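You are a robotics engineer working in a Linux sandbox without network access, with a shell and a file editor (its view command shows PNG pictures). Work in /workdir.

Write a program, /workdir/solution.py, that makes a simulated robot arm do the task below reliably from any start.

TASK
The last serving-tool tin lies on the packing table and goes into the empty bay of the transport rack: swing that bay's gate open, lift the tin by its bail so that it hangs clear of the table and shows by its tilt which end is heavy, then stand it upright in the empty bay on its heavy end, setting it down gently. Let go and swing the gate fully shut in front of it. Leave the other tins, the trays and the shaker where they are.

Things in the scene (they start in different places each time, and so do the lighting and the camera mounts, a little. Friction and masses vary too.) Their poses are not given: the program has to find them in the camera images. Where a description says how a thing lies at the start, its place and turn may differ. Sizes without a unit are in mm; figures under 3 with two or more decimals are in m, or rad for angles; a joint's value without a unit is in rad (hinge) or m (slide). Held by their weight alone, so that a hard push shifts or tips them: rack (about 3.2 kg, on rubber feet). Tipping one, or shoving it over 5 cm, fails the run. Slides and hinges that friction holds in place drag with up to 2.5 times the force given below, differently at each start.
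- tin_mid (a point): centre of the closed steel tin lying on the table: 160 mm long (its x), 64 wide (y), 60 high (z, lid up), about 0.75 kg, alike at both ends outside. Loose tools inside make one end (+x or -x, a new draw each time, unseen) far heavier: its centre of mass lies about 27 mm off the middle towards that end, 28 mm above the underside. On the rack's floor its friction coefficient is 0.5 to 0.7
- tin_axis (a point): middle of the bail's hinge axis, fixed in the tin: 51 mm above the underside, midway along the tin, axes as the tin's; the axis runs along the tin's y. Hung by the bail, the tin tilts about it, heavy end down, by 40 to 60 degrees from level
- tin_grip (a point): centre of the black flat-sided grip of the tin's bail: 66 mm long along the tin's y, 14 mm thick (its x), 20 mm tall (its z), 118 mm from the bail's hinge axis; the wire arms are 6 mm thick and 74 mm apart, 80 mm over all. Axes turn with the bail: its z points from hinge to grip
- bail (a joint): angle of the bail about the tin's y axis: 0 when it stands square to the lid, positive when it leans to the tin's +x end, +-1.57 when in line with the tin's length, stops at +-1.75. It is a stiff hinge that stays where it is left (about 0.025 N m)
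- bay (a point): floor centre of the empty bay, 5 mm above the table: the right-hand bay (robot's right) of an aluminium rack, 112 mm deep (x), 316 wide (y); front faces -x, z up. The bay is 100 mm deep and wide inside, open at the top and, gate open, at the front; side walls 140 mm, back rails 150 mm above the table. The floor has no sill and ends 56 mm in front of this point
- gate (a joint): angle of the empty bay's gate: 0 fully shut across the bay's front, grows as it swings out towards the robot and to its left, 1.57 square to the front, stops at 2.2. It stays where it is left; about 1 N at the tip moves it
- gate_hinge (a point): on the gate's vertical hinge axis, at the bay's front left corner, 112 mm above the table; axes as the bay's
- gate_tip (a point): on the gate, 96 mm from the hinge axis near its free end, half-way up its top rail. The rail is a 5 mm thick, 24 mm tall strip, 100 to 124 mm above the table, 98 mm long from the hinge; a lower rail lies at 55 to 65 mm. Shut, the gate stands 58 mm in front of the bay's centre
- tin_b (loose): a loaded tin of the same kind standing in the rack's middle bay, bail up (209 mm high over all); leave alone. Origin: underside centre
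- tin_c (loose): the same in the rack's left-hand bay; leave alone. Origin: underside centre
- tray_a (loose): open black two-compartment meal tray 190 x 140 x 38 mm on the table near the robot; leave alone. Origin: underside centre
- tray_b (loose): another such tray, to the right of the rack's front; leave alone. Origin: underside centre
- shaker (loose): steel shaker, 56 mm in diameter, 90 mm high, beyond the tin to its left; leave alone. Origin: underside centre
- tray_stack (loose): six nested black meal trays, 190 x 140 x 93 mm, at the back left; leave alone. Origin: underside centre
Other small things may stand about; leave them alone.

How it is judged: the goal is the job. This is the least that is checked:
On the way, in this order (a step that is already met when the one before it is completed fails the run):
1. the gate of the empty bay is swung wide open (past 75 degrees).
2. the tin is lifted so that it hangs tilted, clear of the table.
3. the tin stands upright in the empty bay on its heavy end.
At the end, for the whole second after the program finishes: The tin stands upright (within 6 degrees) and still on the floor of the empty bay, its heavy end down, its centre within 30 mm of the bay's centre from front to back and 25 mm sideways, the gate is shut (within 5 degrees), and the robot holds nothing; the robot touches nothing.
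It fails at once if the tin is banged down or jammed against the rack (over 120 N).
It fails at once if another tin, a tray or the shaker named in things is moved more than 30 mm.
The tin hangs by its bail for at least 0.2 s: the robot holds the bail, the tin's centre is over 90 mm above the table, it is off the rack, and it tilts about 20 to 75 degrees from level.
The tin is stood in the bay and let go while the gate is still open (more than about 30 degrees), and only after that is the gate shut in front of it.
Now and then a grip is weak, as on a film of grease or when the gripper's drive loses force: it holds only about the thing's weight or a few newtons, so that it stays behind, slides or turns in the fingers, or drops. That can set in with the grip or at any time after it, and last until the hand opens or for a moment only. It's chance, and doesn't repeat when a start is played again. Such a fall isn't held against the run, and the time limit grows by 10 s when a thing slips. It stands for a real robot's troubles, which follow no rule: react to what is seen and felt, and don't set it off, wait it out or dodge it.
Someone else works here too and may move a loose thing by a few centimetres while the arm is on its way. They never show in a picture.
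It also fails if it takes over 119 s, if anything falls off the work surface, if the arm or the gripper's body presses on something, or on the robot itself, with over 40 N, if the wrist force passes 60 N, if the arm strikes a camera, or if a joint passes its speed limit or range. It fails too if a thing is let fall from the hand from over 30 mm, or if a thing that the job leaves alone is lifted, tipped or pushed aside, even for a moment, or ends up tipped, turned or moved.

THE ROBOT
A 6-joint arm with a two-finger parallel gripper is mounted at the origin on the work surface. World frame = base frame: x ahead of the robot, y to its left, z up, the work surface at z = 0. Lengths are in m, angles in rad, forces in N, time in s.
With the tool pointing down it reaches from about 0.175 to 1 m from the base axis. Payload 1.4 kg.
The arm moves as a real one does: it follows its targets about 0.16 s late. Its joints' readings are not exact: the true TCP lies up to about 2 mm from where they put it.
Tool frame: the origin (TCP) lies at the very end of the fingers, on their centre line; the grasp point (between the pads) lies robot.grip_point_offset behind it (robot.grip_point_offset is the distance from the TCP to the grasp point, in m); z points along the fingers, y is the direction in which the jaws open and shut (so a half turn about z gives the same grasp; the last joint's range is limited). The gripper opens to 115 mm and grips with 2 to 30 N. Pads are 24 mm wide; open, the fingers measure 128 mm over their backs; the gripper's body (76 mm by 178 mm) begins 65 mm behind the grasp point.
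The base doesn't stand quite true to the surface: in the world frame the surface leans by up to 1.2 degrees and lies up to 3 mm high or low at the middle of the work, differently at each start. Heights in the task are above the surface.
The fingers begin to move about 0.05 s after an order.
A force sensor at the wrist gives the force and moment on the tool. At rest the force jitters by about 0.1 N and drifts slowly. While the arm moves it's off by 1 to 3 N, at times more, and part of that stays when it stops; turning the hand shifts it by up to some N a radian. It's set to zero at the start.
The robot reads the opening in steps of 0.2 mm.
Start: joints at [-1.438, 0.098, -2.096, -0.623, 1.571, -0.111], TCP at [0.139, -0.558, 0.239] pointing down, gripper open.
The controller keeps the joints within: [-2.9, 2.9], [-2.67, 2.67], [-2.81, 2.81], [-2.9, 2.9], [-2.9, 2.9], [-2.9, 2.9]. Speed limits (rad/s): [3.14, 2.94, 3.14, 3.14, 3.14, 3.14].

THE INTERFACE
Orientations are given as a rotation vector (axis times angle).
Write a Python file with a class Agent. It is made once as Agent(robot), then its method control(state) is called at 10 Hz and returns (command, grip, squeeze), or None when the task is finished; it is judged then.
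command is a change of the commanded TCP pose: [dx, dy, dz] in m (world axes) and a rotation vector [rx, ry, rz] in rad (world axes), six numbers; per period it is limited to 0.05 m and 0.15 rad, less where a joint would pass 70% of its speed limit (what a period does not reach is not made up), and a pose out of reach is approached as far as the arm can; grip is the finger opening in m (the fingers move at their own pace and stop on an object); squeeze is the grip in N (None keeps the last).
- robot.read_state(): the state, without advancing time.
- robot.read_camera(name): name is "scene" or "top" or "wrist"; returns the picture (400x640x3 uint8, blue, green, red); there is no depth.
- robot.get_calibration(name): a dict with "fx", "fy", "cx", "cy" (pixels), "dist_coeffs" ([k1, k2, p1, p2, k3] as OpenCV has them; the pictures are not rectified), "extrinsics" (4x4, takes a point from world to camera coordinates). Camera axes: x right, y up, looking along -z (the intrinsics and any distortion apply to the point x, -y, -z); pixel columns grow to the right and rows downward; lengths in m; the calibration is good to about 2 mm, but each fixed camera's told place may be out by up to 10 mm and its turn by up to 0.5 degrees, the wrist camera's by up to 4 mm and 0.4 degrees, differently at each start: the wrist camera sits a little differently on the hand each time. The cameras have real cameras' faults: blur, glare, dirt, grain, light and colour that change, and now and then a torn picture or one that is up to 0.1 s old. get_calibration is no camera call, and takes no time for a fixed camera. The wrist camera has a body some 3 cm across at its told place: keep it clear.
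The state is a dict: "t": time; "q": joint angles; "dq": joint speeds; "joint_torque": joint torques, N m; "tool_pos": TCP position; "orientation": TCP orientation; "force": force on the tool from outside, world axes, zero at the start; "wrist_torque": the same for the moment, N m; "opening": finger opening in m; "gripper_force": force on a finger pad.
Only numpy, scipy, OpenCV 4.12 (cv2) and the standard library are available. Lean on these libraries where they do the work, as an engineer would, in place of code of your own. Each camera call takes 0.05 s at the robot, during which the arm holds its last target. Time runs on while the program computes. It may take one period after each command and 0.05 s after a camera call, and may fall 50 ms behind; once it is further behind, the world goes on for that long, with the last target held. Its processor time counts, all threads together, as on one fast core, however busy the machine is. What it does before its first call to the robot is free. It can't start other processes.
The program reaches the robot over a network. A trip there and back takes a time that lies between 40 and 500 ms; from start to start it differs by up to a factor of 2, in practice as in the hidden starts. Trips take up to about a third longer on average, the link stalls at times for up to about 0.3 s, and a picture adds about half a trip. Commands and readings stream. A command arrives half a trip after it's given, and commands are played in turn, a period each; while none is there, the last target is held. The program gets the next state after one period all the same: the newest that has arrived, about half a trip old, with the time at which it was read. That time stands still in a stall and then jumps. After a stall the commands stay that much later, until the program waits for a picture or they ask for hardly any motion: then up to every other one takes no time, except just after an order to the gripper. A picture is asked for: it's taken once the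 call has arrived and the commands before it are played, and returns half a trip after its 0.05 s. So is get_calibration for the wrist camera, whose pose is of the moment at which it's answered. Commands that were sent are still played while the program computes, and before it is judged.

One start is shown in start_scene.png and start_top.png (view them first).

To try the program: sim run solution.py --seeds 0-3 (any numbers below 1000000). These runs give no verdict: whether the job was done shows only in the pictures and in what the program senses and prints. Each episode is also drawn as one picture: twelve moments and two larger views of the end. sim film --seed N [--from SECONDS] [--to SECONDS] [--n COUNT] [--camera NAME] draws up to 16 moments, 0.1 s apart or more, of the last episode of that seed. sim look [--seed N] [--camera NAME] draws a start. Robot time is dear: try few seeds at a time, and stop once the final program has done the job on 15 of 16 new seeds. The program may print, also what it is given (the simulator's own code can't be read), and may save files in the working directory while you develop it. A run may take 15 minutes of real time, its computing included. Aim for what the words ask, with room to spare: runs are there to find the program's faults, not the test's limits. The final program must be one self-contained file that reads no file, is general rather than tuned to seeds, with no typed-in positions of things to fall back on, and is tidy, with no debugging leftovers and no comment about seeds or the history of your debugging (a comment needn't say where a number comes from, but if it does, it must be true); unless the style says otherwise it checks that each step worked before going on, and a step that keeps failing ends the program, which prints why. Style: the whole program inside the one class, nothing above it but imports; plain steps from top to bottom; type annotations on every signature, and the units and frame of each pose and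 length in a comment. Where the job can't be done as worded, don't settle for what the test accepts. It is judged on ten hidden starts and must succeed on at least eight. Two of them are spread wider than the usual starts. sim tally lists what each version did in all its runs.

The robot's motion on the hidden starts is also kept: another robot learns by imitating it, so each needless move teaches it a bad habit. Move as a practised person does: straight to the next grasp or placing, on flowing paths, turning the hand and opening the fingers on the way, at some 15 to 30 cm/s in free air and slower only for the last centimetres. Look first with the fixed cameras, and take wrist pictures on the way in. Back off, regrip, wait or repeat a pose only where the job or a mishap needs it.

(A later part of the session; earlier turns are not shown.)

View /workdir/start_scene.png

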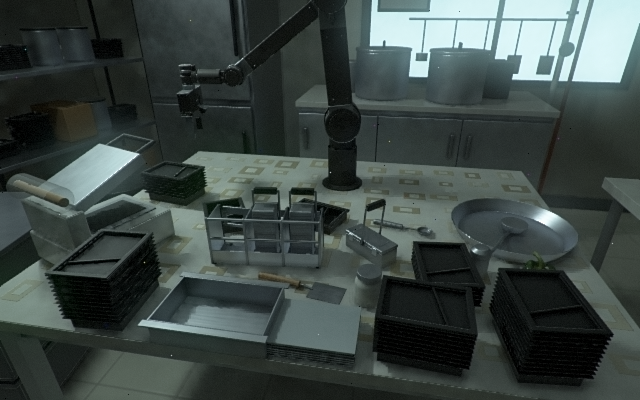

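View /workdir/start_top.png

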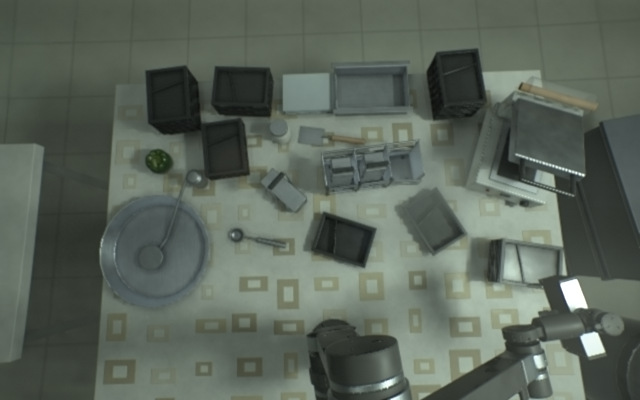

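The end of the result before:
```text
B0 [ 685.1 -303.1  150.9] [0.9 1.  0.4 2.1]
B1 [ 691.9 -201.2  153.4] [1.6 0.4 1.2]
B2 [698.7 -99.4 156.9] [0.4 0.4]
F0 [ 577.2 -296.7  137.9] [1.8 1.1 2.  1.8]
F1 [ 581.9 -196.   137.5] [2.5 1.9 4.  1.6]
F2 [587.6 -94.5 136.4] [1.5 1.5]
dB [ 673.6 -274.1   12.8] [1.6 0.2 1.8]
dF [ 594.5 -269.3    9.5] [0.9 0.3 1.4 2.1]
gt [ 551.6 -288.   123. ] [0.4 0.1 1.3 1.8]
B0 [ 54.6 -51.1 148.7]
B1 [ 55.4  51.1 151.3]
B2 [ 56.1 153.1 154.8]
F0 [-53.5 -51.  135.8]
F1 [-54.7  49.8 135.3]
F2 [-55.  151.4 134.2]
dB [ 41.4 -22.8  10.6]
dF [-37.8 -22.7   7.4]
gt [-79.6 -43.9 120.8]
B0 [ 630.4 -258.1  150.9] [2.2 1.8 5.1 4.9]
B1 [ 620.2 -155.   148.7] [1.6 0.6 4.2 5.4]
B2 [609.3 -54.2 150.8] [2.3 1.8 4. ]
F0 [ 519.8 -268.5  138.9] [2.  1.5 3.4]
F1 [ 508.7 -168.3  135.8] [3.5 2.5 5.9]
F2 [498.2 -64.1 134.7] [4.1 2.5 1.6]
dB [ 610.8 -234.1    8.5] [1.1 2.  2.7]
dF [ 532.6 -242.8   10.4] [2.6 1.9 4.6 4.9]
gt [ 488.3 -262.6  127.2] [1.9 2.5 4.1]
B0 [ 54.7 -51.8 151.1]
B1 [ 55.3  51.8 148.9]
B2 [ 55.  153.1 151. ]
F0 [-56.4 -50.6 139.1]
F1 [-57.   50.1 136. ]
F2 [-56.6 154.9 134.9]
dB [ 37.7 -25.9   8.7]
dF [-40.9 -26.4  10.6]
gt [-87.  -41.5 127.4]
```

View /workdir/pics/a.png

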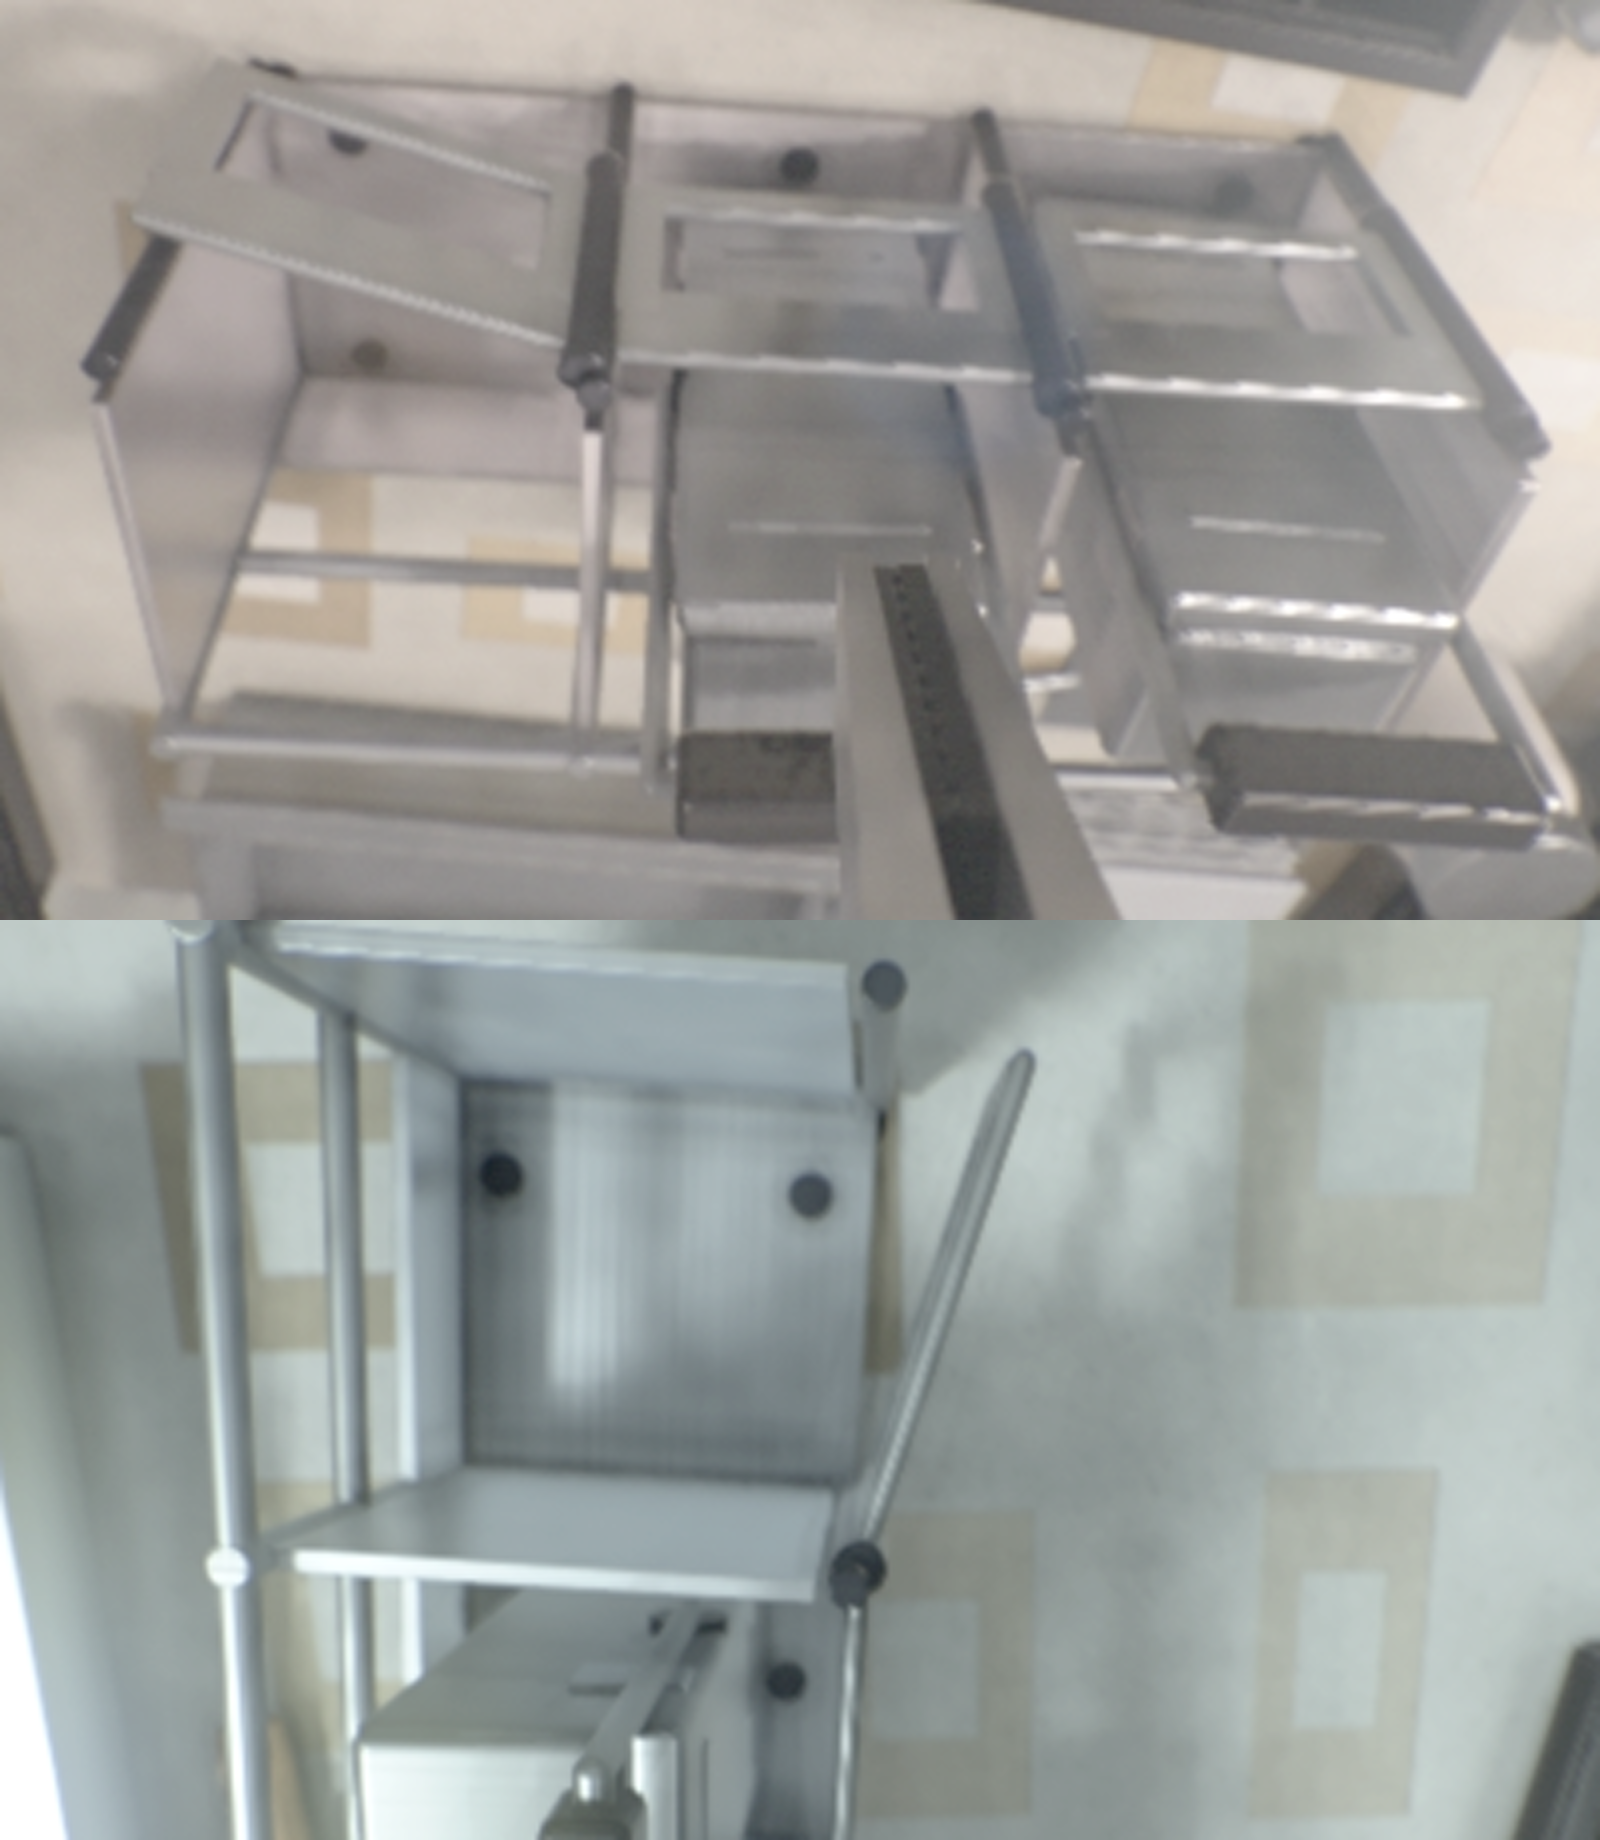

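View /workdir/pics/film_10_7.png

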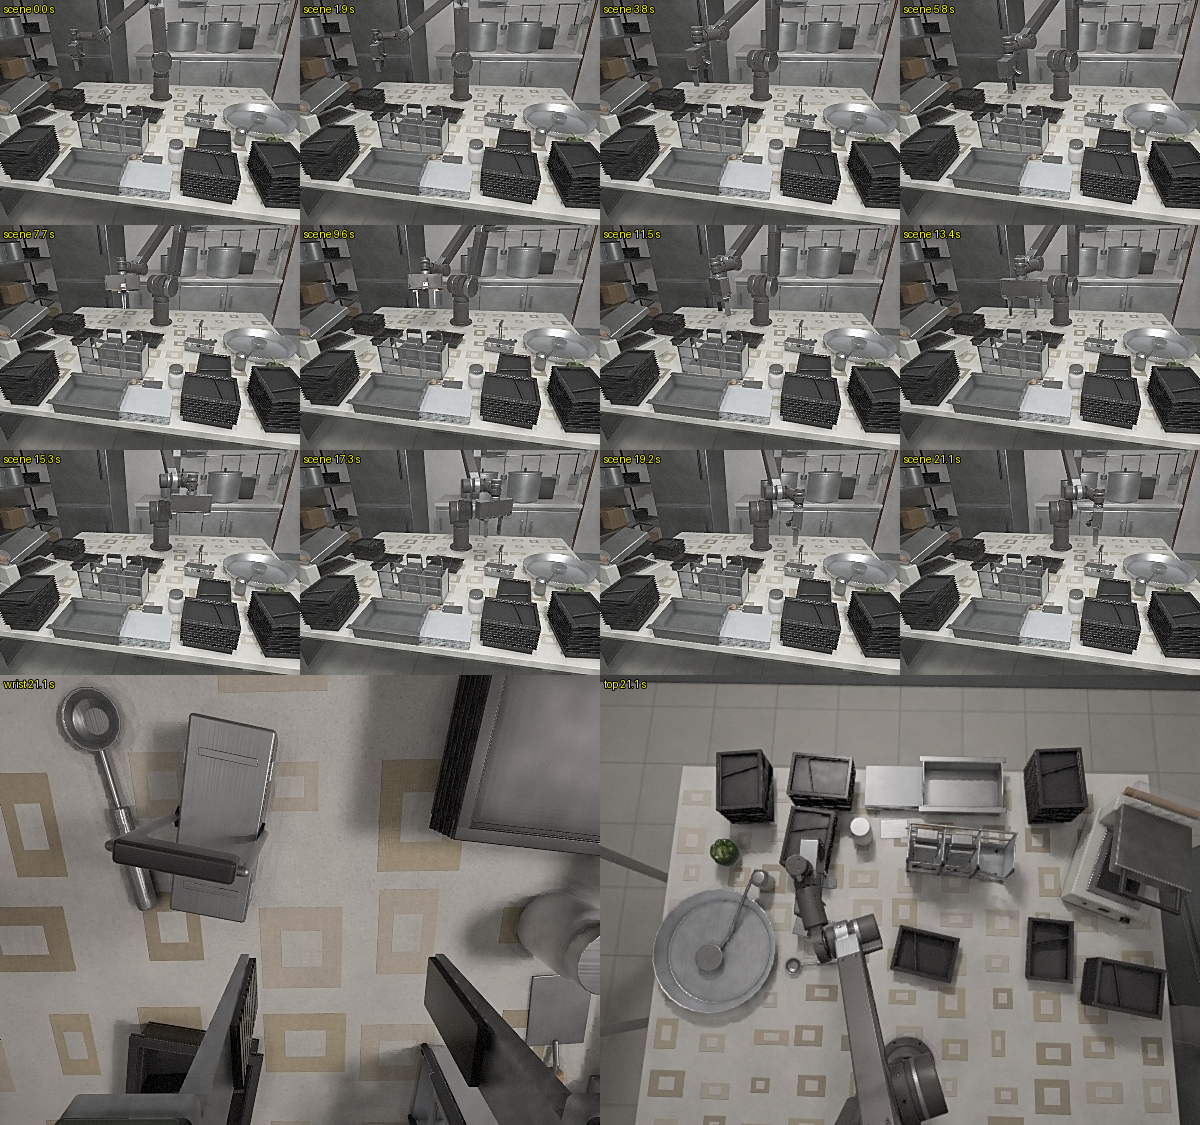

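```bash
cd /workdir; cat > dev/fing.py <<'E'
import pickle,glob,cv2,numpy as np
from scipy.spatial.transform import Rotation as R
I=[]
for f in sorted(glob.glob('d/cap_*.pkl')):
    d=pickle.load(open(f,'rb'));I.append(d['wrist'][0]);c=d['wrist'][1];st=d['st']
for f in sorted(glob.glob('d/sv_*.pkl')): I.append(pickle.load(open(f,'rb'))[0][2][1])
T=np.eye(4);T[:3,:3]=R.from_rotvec(st['orientation']).as_matrix();T[:3,3]=st['tool_pos']
E=np.diag([1,-1,-1,1])@c['extrinsics']@T
K=np.array([[c['fx'],0,c['cx']],[0,c['fy'],c['cy']],[0,0,1]])
rows=[]
for sg in (-1,1):
  row=[]
  for im in I:
    X,Z=np.meshgrid(np.linspace(-.03,.03,181),np.linspace(.012,-.078,271))
    P=np.stack([X,np.full_like(X,sg*.0575),Z],-1).reshape(-1,3)@E[:3,:3].T+E[:3,3]
    uv=cv2.projectPoints(P,np.zeros(3),np.zeros(3),K,c['dist_coeffs'])[0].reshape(271,181,2).astype(np.float32)
    o=cv2.remap((255*(im/255.)**.55).astype(np.uint8),uv,None,cv2.INTER_CUBIC)
    for x in (54,126): o[::6,x]=(0,0,255)
    for z in (36,156): o[z,::6]=(0,0,255)
    row.append(o)
  rows.append(np.hstack(row))
a=np.vstack(rows)
b=cv2.resize((255*(I[5][220:,130:]/255.)**.55).astype(np.uint8),(1810,int(180*1810/510)),interpolation=cv2.INTER_CUBIC)
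cv2.imwrite('pics/a.png',np.vstack([a,b]))
E
python3 dev/fing.py
```

View /workdir/pics/a.png

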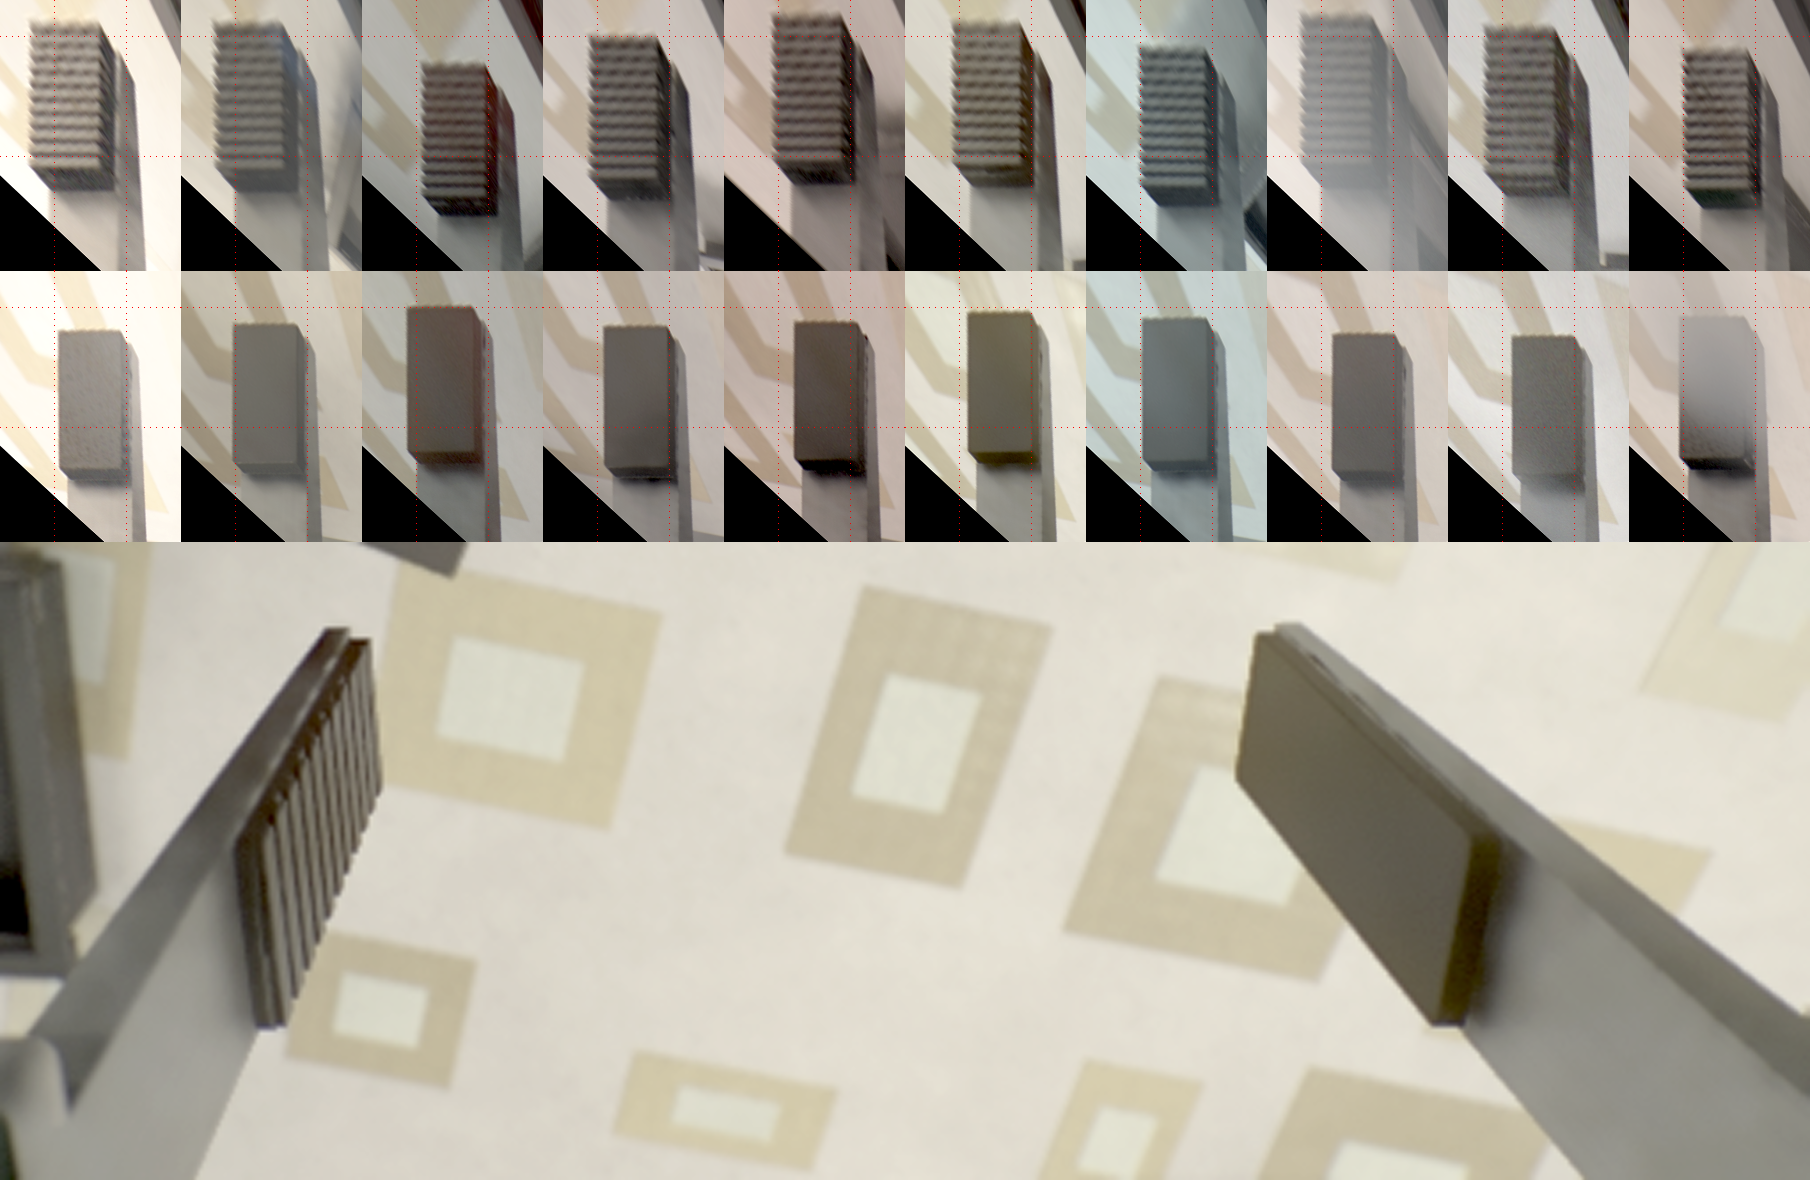

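```bash
cd /workdir; cat > dev/vision.txt <<'E'
    # ------------------------------------------------------------------ shapes

    @staticmethod
    def _pose(xyz: Sequence[float] = (0, 0, 0), yaw: float = 0, roll: float = 0, pitch: float = 0) -> np.ndarray:
        """4x4 pose: shift by xyz (m), then turn about z, the new x and the new y (rad)."""
        pose = np.eye(4)
        pose[:3, :3] = Rotation.from_euler("ZXY", [yaw, roll, pitch]).as_matrix()
        pose[:3, 3] = xyz
        return pose

    def _shape(self, parts: list[tuple], frames: Callable, spacing: float) -> SimpleNamespace:
        """Points along a thing's edges, `spacing` m apart, and the solids that can hide them.

        A part is (link, kind, x0, x1, y0, y1, z0, z1) in mm in its link's frame. It is a "box", a round
        "rod", or a "mask" that only hides. frames(parameters) gives the links' world poses.
        """
        rows, solids = [], []
        for link, kind, *bounds in parts:
            low, high = np.reshape(bounds, (3, 2)).T / 1000
            centre, half = (low + high) / 2, (high - low) / 2
            solids.append([link, *centre, *(half - (0.35 * half.min() if kind == "rod" else 0.0004))])
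            for axis in {"box": range(3), "rod": [half.argmax()], "mask": []}[kind]:
                along, side, up = np.roll(np.eye(3), -axis, axis=0)
                count = int(2 * half[axis] / spacing)
                if kind == "rod":
                    lines = [(centre, sign * half.min()) for sign in (-1, 1)]
                else:
                    lines = [(centre + half * (a * side + b * up), 0) for a in (-1, 1) for b in (-1, 1)]
                for middle, radius in lines:
                    for step in (np.arange(count) - (count - 1) / 2) * spacing:
                        rows.append([link, *(middle + step * along), *along, radius])
        return SimpleNamespace(edges=np.array(rows), solids=np.array(solids), frames=frames)

    def _rack_frames(self, rack: np.ndarray) -> np.ndarray:
        """World poses of the bay and gate frames; rack = [x, y, z (m), yaw, roll, pitch, gate angle (rad)]."""
        bay = self._pose(rack[:3], *rack[3:6])
        return np.array([bay, bay @ self._pose(self.HINGE, -rack[6])])

    def _tin_frames(self, tin: np.ndarray) -> np.ndarray:
        """World poses of the tin and bail frames; tin = [x, y, z (m), yaw, roll, tilt, bail's lean (rad)].

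        Tilt is from level, positive with the +x end down. Lean is from upright, positive towards +x.
        """
        return np.array([self._pose(tin[:3], *tin[3:6]), self._pose(tin[:3], tin[3], tin[4], tin[6])])

    def _finger_frames(self, hand: np.ndarray) -> np.ndarray:
        """Poses of the two pad faces in the tool frame; hand = [x, y, z shift, opening] in m."""
        return np.array([self._pose(hand[:3] + [0, side * hand[3] / 2, 0]) @ np.diag([1, side, 1, 1])
                         for side in (1, -1)])

    def _rack_parts(self) -> list[tuple]:
        """The rack with its two loaded bays (link 0, bay frame) and the empty bay's gate (link 1), in mm."""
        parts = [(0, "box", -56, 56, -54, 262, 3, 5), (0, "box", 50, 54, -52, 260, 5, 40),
                 (0, "rod", 50.5, 57.5, -52, 260, 142.5, 149.5), (0, "rod", 51, 57, -52, 260, 82, 88),
                 (1, "box", -2.5, 2.5, -98, -5, 100, 124), (1, "box", -2.5, 2.5, -98, -5, 55, 65),
                 (1, "mask", -2.5, 2.5, -98, -88, 55, 124), (1, "mask", -2.5, 2.5, -14, -5, 55, 124)]
        for y in (-52, 52, 156, 260):
            parts += [(0, "box", -50, 50, y - 2, y + 2, 5, 140), (0, "rod", 50, 58, y - 4, y + 4, 3, 152),
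                      (0, "rod", -57.5, -50.5, y - 3.5, y + 3.5, 3, 138)]
        for y in (104, 208):
            parts += [(0, "mask", -34, 34, y - 36, y + 36, 5, 166), (0, "mask", -36, -10, y - 42, y + 42, 85, 214),
                      (0, "box", -60.5, -55.5, y - 46, y + 47, 100, 124), (0, "mask", -61, -55, y - 46, y + 47, 55, 65)]
        return parts + [(0, "mask", -63, -53, y - 5, y + 5, 50, 130) for y in (52, 156, 260)]

    @staticmethod
    def _tin_parts() -> list[tuple]:
        """The tin's body (link 0) and bail (link 1) in mm; both frames lie on the middle of the hinge axis."""
        return [(0, "box", -80, 80, -32, 32, -51, 9), (1, "box", -7, 7, -33, 33, 108, 128),
                (1, "rod", -3, 3, -40, -34, 0, 118), (1, "rod", -3, 3, 34, 40, 0, 118)]

    @staticmethod
    def _finger_parts() -> list[tuple]:
        """Each finger's pad, blade and carriage, in mm from the tip of the pad's face, axes as the tool's."""
        return [part for link in (0, 1) for part in (
            (link, "box", -11.5, 11.5, 0, 3, -48, -2), (link, "mask", -12, 12, 3, 8, -80, 1),
            (link, "mask", -20, 20, 0, 45, -100, -66))]

    # ------------------------------------------------------------------ vision

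    def _view(self, name: str, picture: np.ndarray, to_camera: np.ndarray,
              hand: tuple[np.ndarray, float] | None = None) -> SimpleNamespace:
        """A rectified picture with its gradients; to_camera takes world points to OpenCV camera axes.

        hand is (world pose of the tool, opening in m) where the fingers are in the way.
        """
        lens = self.lenses[name]
        grey = cv2.remap(picture, *lens.maps, cv2.INTER_LINEAR, borderMode=cv2.BORDER_REPLICATE)
        grey = grey.astype(np.float32) @ np.float32([0.2, 0.35, 0.45])
        light = np.log(cv2.GaussianBlur(grey, (0, 0), 0.7) + 0.15 * grey.mean() + 1)
        slope = np.dstack([cv2.Scharr(light, -1, 1, 0), cv2.Scharr(light, -1, 0, 1)]) / 32
        busy = np.sqrt(cv2.GaussianBlur((slope ** 2).sum(2), (0, 0), 6))
        blockers = []
        if hand is not None:
            blockers = [(self.fingers.solids + [0, 0, 0, 0, 0.003, 0.003, 0.003],
                         hand[0] @ self._finger_frames(np.array([0, 0, 0, hand[1]])))]
        return SimpleNamespace(name=name, light=light, slope=slope / (0.012 + 0.6 * busy)[..., None],
                               matrix=lens.matrix @ to_camera[:3], eye=np.linalg.inv(to_camera)[:3, 3],
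                               blockers=blockers, focal=lens.matrix[0, 0])

    @staticmethod
    def _project(view: SimpleNamespace, points: np.ndarray) -> np.ndarray:
        """Pixels of world points (m)."""
        rays = points @ view.matrix[:, :3].T + view.matrix[:, 3]
        return rays[..., :2] / np.maximum(rays[..., 2:], 1e-3)

    @staticmethod
    def _hidden(eye: np.ndarray, points: np.ndarray, solids: np.ndarray, frames: np.ndarray) -> np.ndarray:
        """Which world points (m) lie behind one of the solids, seen from eye."""
        poses = frames[solids[:, 0].astype(int)]
        start = np.einsum("bji,bj->bi", poses[:, :3, :3], eye - poses[:, :3, 3]) - solids[:, 1:4]
        inverse = 1 / (poses[:, :3, :3].transpose(0, 2, 1) @ (points - eye).T + 1e-12)
        middle, half = -start[..., None] * inverse, solids[:, 4:, None] * np.abs(inverse)
        enter, leave = (middle - half).max(1), (middle + half).min(1)
        return ((enter < leave) & (enter < 1) & (leave > 0)).any(0)

    def _outline(self, view: SimpleNamespace, shape: SimpleNamespace, values: np.ndarray,
                 in_picture: bool = True) -> SimpleNamespace:
        """The shape's visible edge points: link, place in the link and in the world (m), pixel and normal."""
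        frames = shape.frames(values)
        link = shape.edges[:, 0].astype(int)
        turn, origin = frames[link, :3, :3], frames[link, :3, 3]
        points = np.einsum("nij,nj->ni", turn, shape.edges[:, 1:4]) + origin
        along = np.einsum("nij,nj->ni", turn, shape.edges[:, 4:7])
        across = np.cross(along, points - view.eye)
        across_length = np.linalg.norm(across, axis=1, keepdims=True)
        points += shape.edges[:, 7:] * across / (across_length + 1e-9)
        pixels = self._project(view, points)
        tangent = self._project(view, points + 0.001 * along) - pixels
        normal = tangent[:, ::-1] * [1, -1] / (np.linalg.norm(tangent, axis=1, keepdims=True) + 1e-9)
        keep = across_length[:, 0] > 0.3 * np.linalg.norm(points - view.eye, axis=1)
        keep &= ~self._hidden(view.eye, points, shape.solids, frames)
        if in_picture:
            keep &= ((pixels > 4) & (pixels < np.array(view.light.shape[::-1]) - 5)).all(1)
            for solids, poses in view.blockers:
                keep &= ~self._hidden(view.eye, points, solids, poses)
        local = np.einsum("nji,nj->ni", turn, points - origin)
        return SimpleNamespace(link=link[keep], local=local[keep], points=points[keep],
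                               pixels=pixels[keep], normal=normal[keep])

    @staticmethod
    def _edge_strength(across: np.ndarray, along: np.ndarray) -> np.ndarray:
        """From 0 to 1: how clearly a gradient runs across an expected edge and not along it."""
        clear = np.maximum(np.abs(across) - 1.5 * np.abs(along), 0)
        return clear ** 2 / (clear ** 2 + 0.5)

    def _search(self, view: SimpleNamespace, shape: SimpleNamespace, poses: list[np.ndarray], reach: Sequence[float],
                cell: float, leans: Sequence[float] = ()) -> tuple[np.ndarray, np.ndarray]:
        """Slide the shape over the table, up to reach (x, y in m) from poses that share one place.

        With leans (rad) the shape is a tin, whose black grip is looked for at each of them.
        Returns the best score in each cell and the parameters that gave it.
        """
        margin, size = int(0.3 / cell), (2 * np.array(reach) / cell).astype(int) + 1
        corner = poses[0][:2] - cell * (size // 2 + margin)
        scale = cell * view.focal / np.linalg.norm(poses[0][:3] - view.eye)
        spread = np.ones((2 * int(0.5 + 0.6 * scale) + 1,) * 2, np.uint8)
        pictures = []
        for angle in np.arange(8) * np.pi / 8:
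            c, s = np.float32([np.cos(angle), np.sin(angle)])
            edge = self._edge_strength(view.slope @ [c, s], view.slope @ [-s, c])
            edge = cv2.GaussianBlur(cv2.dilate(edge, spread), (0, 0), 0.7)
            pictures.append(edge - 0.7 * cv2.blur(edge, (21, 21)))
        width = 2 * int(0.025 * scale / cell) + 1
        dark = cv2.morphologyEx(view.light, cv2.MORPH_BLACKHAT, np.ones((width, width), np.uint8))
        pictures.append(cv2.GaussianBlur(np.minimum(dark / 0.6, 1), (0, 0), 0.7))
        layers = {}

        def total(points: np.ndarray, kinds: Sequence[int]) -> np.ndarray:
            """Mean evidence under the world points (m), for each shift of them."""
            found = np.zeros(size, np.float32)
            cells = np.rint((points[:, :2] - corner) / cell).astype(int) - size // 2
            for (i, j), level, kind in zip(cells, np.rint(points[:, 2] / cell).astype(int), kinds):
                if (level, kind) not in layers:
                    plane = [[0, cell, corner[0]], [cell, 0, corner[1]], [0, 0, level * cell], [0, 0, 1]]
                    layers[level, kind] = cv2.warpPerspective(
                        pictures[kind], view.matrix @ plane, tuple(size[::-1] + 2 * margin), flags=cv2.WARP_INVERSE_MAP)
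                found += layers[level, kind][i:i + size[0], j:j + size[1]]
            return found / max(len(points), 1)

        best, values = np.full(size, -1.0, np.float32), np.zeros((*size, 7))
        for pose in poses:
            seen = self._outline(view, shape, pose, in_picture=False)
            body = seen.link == 0
            kinds = np.rint(np.arctan2(seen.normal[body, 1], seen.normal[body, 0]) * 8 / np.pi).astype(int) % 8
            score, joint = total(seen.points[body], kinds), np.full(size, pose[6])
            if len(leans):
                axes = self._pose(pose[:3], *pose[3:5])
                grips = [[(self.BAIL * np.sin(a), y, self.BAIL * np.cos(a), 1) for y in np.linspace(-0.026, 0.026, 4)]
                         for a in leans]
                scores = np.array([total(grip[:, :3], [8] * 4) for grip in np.array(grips) @ axes.T])
                score, joint = score + 0.4 * scores.max(0), np.asarray(leans)[scores.argmax(0)]
            better = score > best
            best[better], values[better] = score[better], pose
            values[better, 6] = joint[better]
        values[..., :2] += cell * (np.indices(size).transpose(1, 2, 0) - size // 2)
        return best, values

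    @staticmethod
    def _peaks(score: np.ndarray, values: np.ndarray, count: int) -> list[np.ndarray]:
        """The parameters at the highest local maxima of a search."""
        top = np.argwhere(score == cv2.dilate(score, np.ones((7, 7), np.uint8)))
        return [values[i, j] for i, j in top[np.argsort(-score[tuple(top.T)])[:count]]]

    def _fit(self, views: list[SimpleNamespace], shape: SimpleNamespace, guess: np.ndarray,
             doubt: Sequence[float], rounds: int = 3) -> tuple[np.ndarray, np.ndarray]:
        """Fit the shape's edges to the pictures; doubt is the standard deviation of each guessed parameter.

        Each fixed camera's picture may also shift, as its calibration is rough. Returns the parameters
        and, for each link, the share of its edges that was found.
        """
        count, reach = len(guess), 20
        offsets = np.arange(-2 * reach, 2 * reach + 1) / 2
        shifts = [0.1 if view.name == "wrist" else 2.5 for view in views for _ in range(2)]
        doubt = np.r_[np.maximum(doubt, 1e-6), shifts]
        state = np.zeros(len(doubt))
        for turn in range(rounds):
            # Edge evidence along each point's normal, and how each parameter moves the point along it.
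            values = guess + (state * doubt)[:count]
            nudged = np.array([shape.frames(values + step) for step in 0.01 * np.diag(doubt[:count])])
            peaks, moves, links = [], [], []
            for index, view in enumerate(views):
                seen = self._outline(view, shape, values)
                if len(seen.link) < 4:
                    continue
                own = slice(count + 2 * index, count + 2 * index + 2)
                moved = np.einsum("pnij,nj->pni", nudged[:, seen.link, :3, :3], seen.local) + nudged[:, seen.link, :3, 3]
                move = np.zeros((len(seen.link), len(doubt)))
                move[:, :count] = 100 * ((self._project(view, moved) - seen.pixels) * seen.normal).sum(2).T
                move[:, own] = seen.normal * doubt[own]
                lines = (seen.pixels + (state * doubt)[own])[:, None] + offsets[:, None] * seen.normal[:, None]
                slope = cv2.remap(view.slope, lines.astype(np.float32), None, cv2.INTER_CUBIC)
                across = np.abs((slope * seen.normal[:, None]).sum(2))
                along = (slope * (seen.normal[:, None, ::-1] * [1, -1])).sum(2)
                peaks.append(self._edge_strength(across, along) * (across >= ndimage.maximum_filter1d(across, 3)))
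                moves.append(move)
                links.append(seen.link)
            if not peaks:
                return guess, np.zeros(2)
            peaks, moves, links = np.vstack(peaks), np.vstack(moves), np.concatenate(links)
            rows = np.arange(len(peaks)) * len(offsets)

            def read(table: np.ndarray, trials: np.ndarray) -> np.ndarray:
                """Each point's entry in a table over the offsets, for each trial state."""
                columns = np.clip(2 * ((trials - state) @ moves.T) + 2 * reach + 0.5, 0, 4 * reach)
                return table.ravel()[rows + columns.astype(int)]

            def merit(near: np.ndarray, trials: np.ndarray) -> np.ndarray:
                """Edges found, less the cost of straying from the guess."""
                return read(np.minimum(near, 1), trials).sum(1) - 0.8 * (trials ** 2).sum(1)

            # Many starts, drawn to ever nearer edges; the best one is kept.
            trials = state + self.random.normal(size=(1200 if turn == 0 else 200, len(doubt))) / (1 + 2 * turn)
            trials[0] = state
            for width in (2.5, 1.5, 0.9)[min(turn, 1):]:
                kernel = np.exp(-0.5 * ((offsets[:, None] - offsets) / width) ** 2)
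                near = peaks @ kernel
                target = (peaks * offsets) @ kernel / (near + 1e-9)
                trials = np.vstack([trials[:1], trials[1:][np.argsort(-merit(near, trials[1:]))[:24]]])
                for _ in range(4):
                    weight = read(near / (near + 0.25), trials) / (1.6 * width ** 2)
                    weighted = weight[:, None, :] * moves.T
                    pull = weighted @ (read(target, trials) + moves @ state)[..., None]
                    trials = np.linalg.solve(weighted @ moves + np.eye(len(doubt)), pull)[..., 0]
            winner = trials[merit(near, trials).argmax()]
            found = read(np.minimum(near, 1), winner[None])[0]
            state = winner
        shares = [found[links == link].sum() / max((links == link).sum(), 12) for link in (0, 1)]
        return guess + (state * doubt)[:count], np.array(shares)
E
cat > dev/head0.txt <<'E'
from types import SimpleNamespace
from typing import Any, Callable, Generator, Sequence

import cv2
import numpy as np
from scipy import ndimage
from scipy.spatial.transform import Rotation


class Agent:
    HINGE=np.array([-.058,.052,0]); BAIL=.118
    def __init__(self):
        self.random=np.random.default_rng(0)
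        self.rack_shape=self._shape(self._rack_parts(),self._rack_frames,.007)
        self.rough_rack=self._shape(self._rack_parts(),self._rack_frames,.02)
        self.tin_shape=self._shape(self._tin_parts(),self._tin_frames,.005)
        self.rough_tin=self._shape(self._tin_parts(),self._tin_frames,.015)
        self.fingers=self._shape(self._finger_parts(),self._finger_frames,.002)
        self.lenses={}
E
cat > dev/util.py <<'E'
import os
os.environ['OMP_NUM_THREADS']=os.environ['OPENBLAS_NUM_THREADS']='1'
import pickle,glob,cv2,numpy as np,time
from types import SimpleNamespace as NS
from scipy.spatial.transform import Rotation as R
cv2.setNumThreads(1)
np.set_printoptions(precision=4,suppress=True,linewidth=200)
F=np.diag([1.,-1,-1,1])
def tool(st):
    T=np.eye(4);T[:3,:3]=R.from_rotvec(st['orientation']).as_matrix();T[:3,3]=st['tool_pos'];return T
def lens(c):
    K=np.array([[c['fx'],0,c['cx']],[0,c['fy'],c['cy']],[0,0,1]])
    return NS(matrix=K,maps=cv2.initUndistortRectifyMap(K,c['dist_coeffs'],None,K,(640,400),cv2.CV_32FC1))
def draw(a,view,items,z=2,crop=None):
    im=np.exp(view.light);im=(255*(im/np.percentile(im,99.5)).clip(0,1)**.7).astype(np.uint8)
    im=cv2.cvtColor(cv2.resize(im,None,fx=z,fy=z,interpolation=cv2.INTER_CUBIC),cv2.COLOR_GRAY2BGR)
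    for sh,val in items:
        o=a._outline(view,sh,val)
        for p,l in zip(o.pixels,o.link):
            x,y=np.rint((p+.5)*z-.5).astype(int);im[y:y+2,x:x+2]=(0,0,255) if l==0 else (0,255,0)
    if crop: im=im[crop[1]*z:crop[3]*z,crop[0]*z:crop[2]*z]
    return im
def sheet(L,n,f):
    L=L+[L[0]*0]*(-len(L)%n);cv2.imwrite(f,np.vstack([np.hstack(L[i:i+n]) for i in range(0,len(L),n)]))
E
cat > dev/t1.py <<'E'
from util import *
exec(open('dev/head0.txt').read()+open('dev/vision.txt').read())
a=Agent();D=[]
for f in sorted(glob.glob('d/cap_*.pkl')):
    d=pickle.load(open(f,'rb'));D.append([(k,*d[k],d['st']) for k in('top','scene','wrist')])
for f in sorted(glob.glob('d/sv_*.pkl')): D.append(pickle.load(open(f,'rb'))[0])
L=[];out=[]
for v in D:
    for n,im,c,st in v[:3]: a.lenses[n]=lens(c)
    t0=time.time()
    top,sc=[a._view(n,im,F@c['extrinsics']) for n,im,c,st in v[:2]]
    s,val=a._search(top,a.rough_rack,[np.array([.55,-.15,0,y,0,0,0]) for y in np.radians(np.arange(-40,41,4))],(.3,.4),.005)
    t1=time.time()
    r=[a._fit([top,sc],a.rough_rack,p+[0,0,0,0,0,0,.25],[.005,.005,.003,.03,.008,.008,.25],2) for p in a._peaks(s,val,3)]
    t2=time.time()
    print('rack',[round(float(q[0]),2) for _,q in r],s.max(),r[0]);rack=max(r,key=lambda x:x[1][0])[0]
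    s,val=a._search(top,a.rough_tin,[np.array([.5,.05,.051,y,0,0,0]) for y in np.radians(np.arange(0,180,7.5))],(.3,.55),.005,np.arange(-.6,.61,.075))
    t3=time.time()
    P=a._peaks(s,val,6)
    r=[a._fit([top,sc],a.rough_tin,p,[.004,.004,.003,.06,.008,.008,.08],2) for p in P]
    t4=time.time()
    print('tin',[q.round(2) for _,q in r],np.sort(s[s==cv2.dilate(s,np.ones((7,7)))])[::-1][:6],r[0][0]);tin=r[0][0]
    n,im,c,st=v[2];X=F@c['extrinsics']@tool(st)
    w=a._view(n,im,X);h,q=a._fit([w],a.fingers,np.array([0,0,0,.115]),[.0025,.0025,.0025,0]);print('hand',h,q,np.diff([t0,t1,t2,t3,t4,time.time()]))
    out.append((rack,tin,h))
    it=[(a.rough_rack,rack),(a.rough_tin,tin)]
    L.append(np.hstack([draw(a,top,it,2,(200,110,480,270)),draw(a,sc,it,2,(170,140,450,300)),draw(a,w,[(a.fingers,h)],2,(180,220,580,380))]))
sheet(L[:5],1,'pics/a.png');sheet(L[5:],1,'pics/b.png');pickle.dump(out,open('d/coarse.pk','wb'))
print(np.mean([o[2] for o in out],0))
E
python3 dev/t1.py
```

View /workdir/pics/a.png

```text
Traceback (most recent call last):
  File "/workdir/dev/t1.py", line 14, in <module>
    r=[a._fit([top,sc],a.rough_rack,p+[0,0,0,0,0,0,.25],[.005,.005,.003,.03,.008,.008,.25],2) for p in a._peaks(s,val,3)]
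       ~~~~~~^^^^^^^^^^^^^^^^^^^^^^^^^^^^^^^^^^^^^^^^^^^^^^^^^^^^^^^^^^^^^^^^^^^^^^^^^^^^^^^^
  File "<string>", line 245, in _fit
ValueError: operands could not be broadcast together with shapes (7,197,3) (197,7,3)
```

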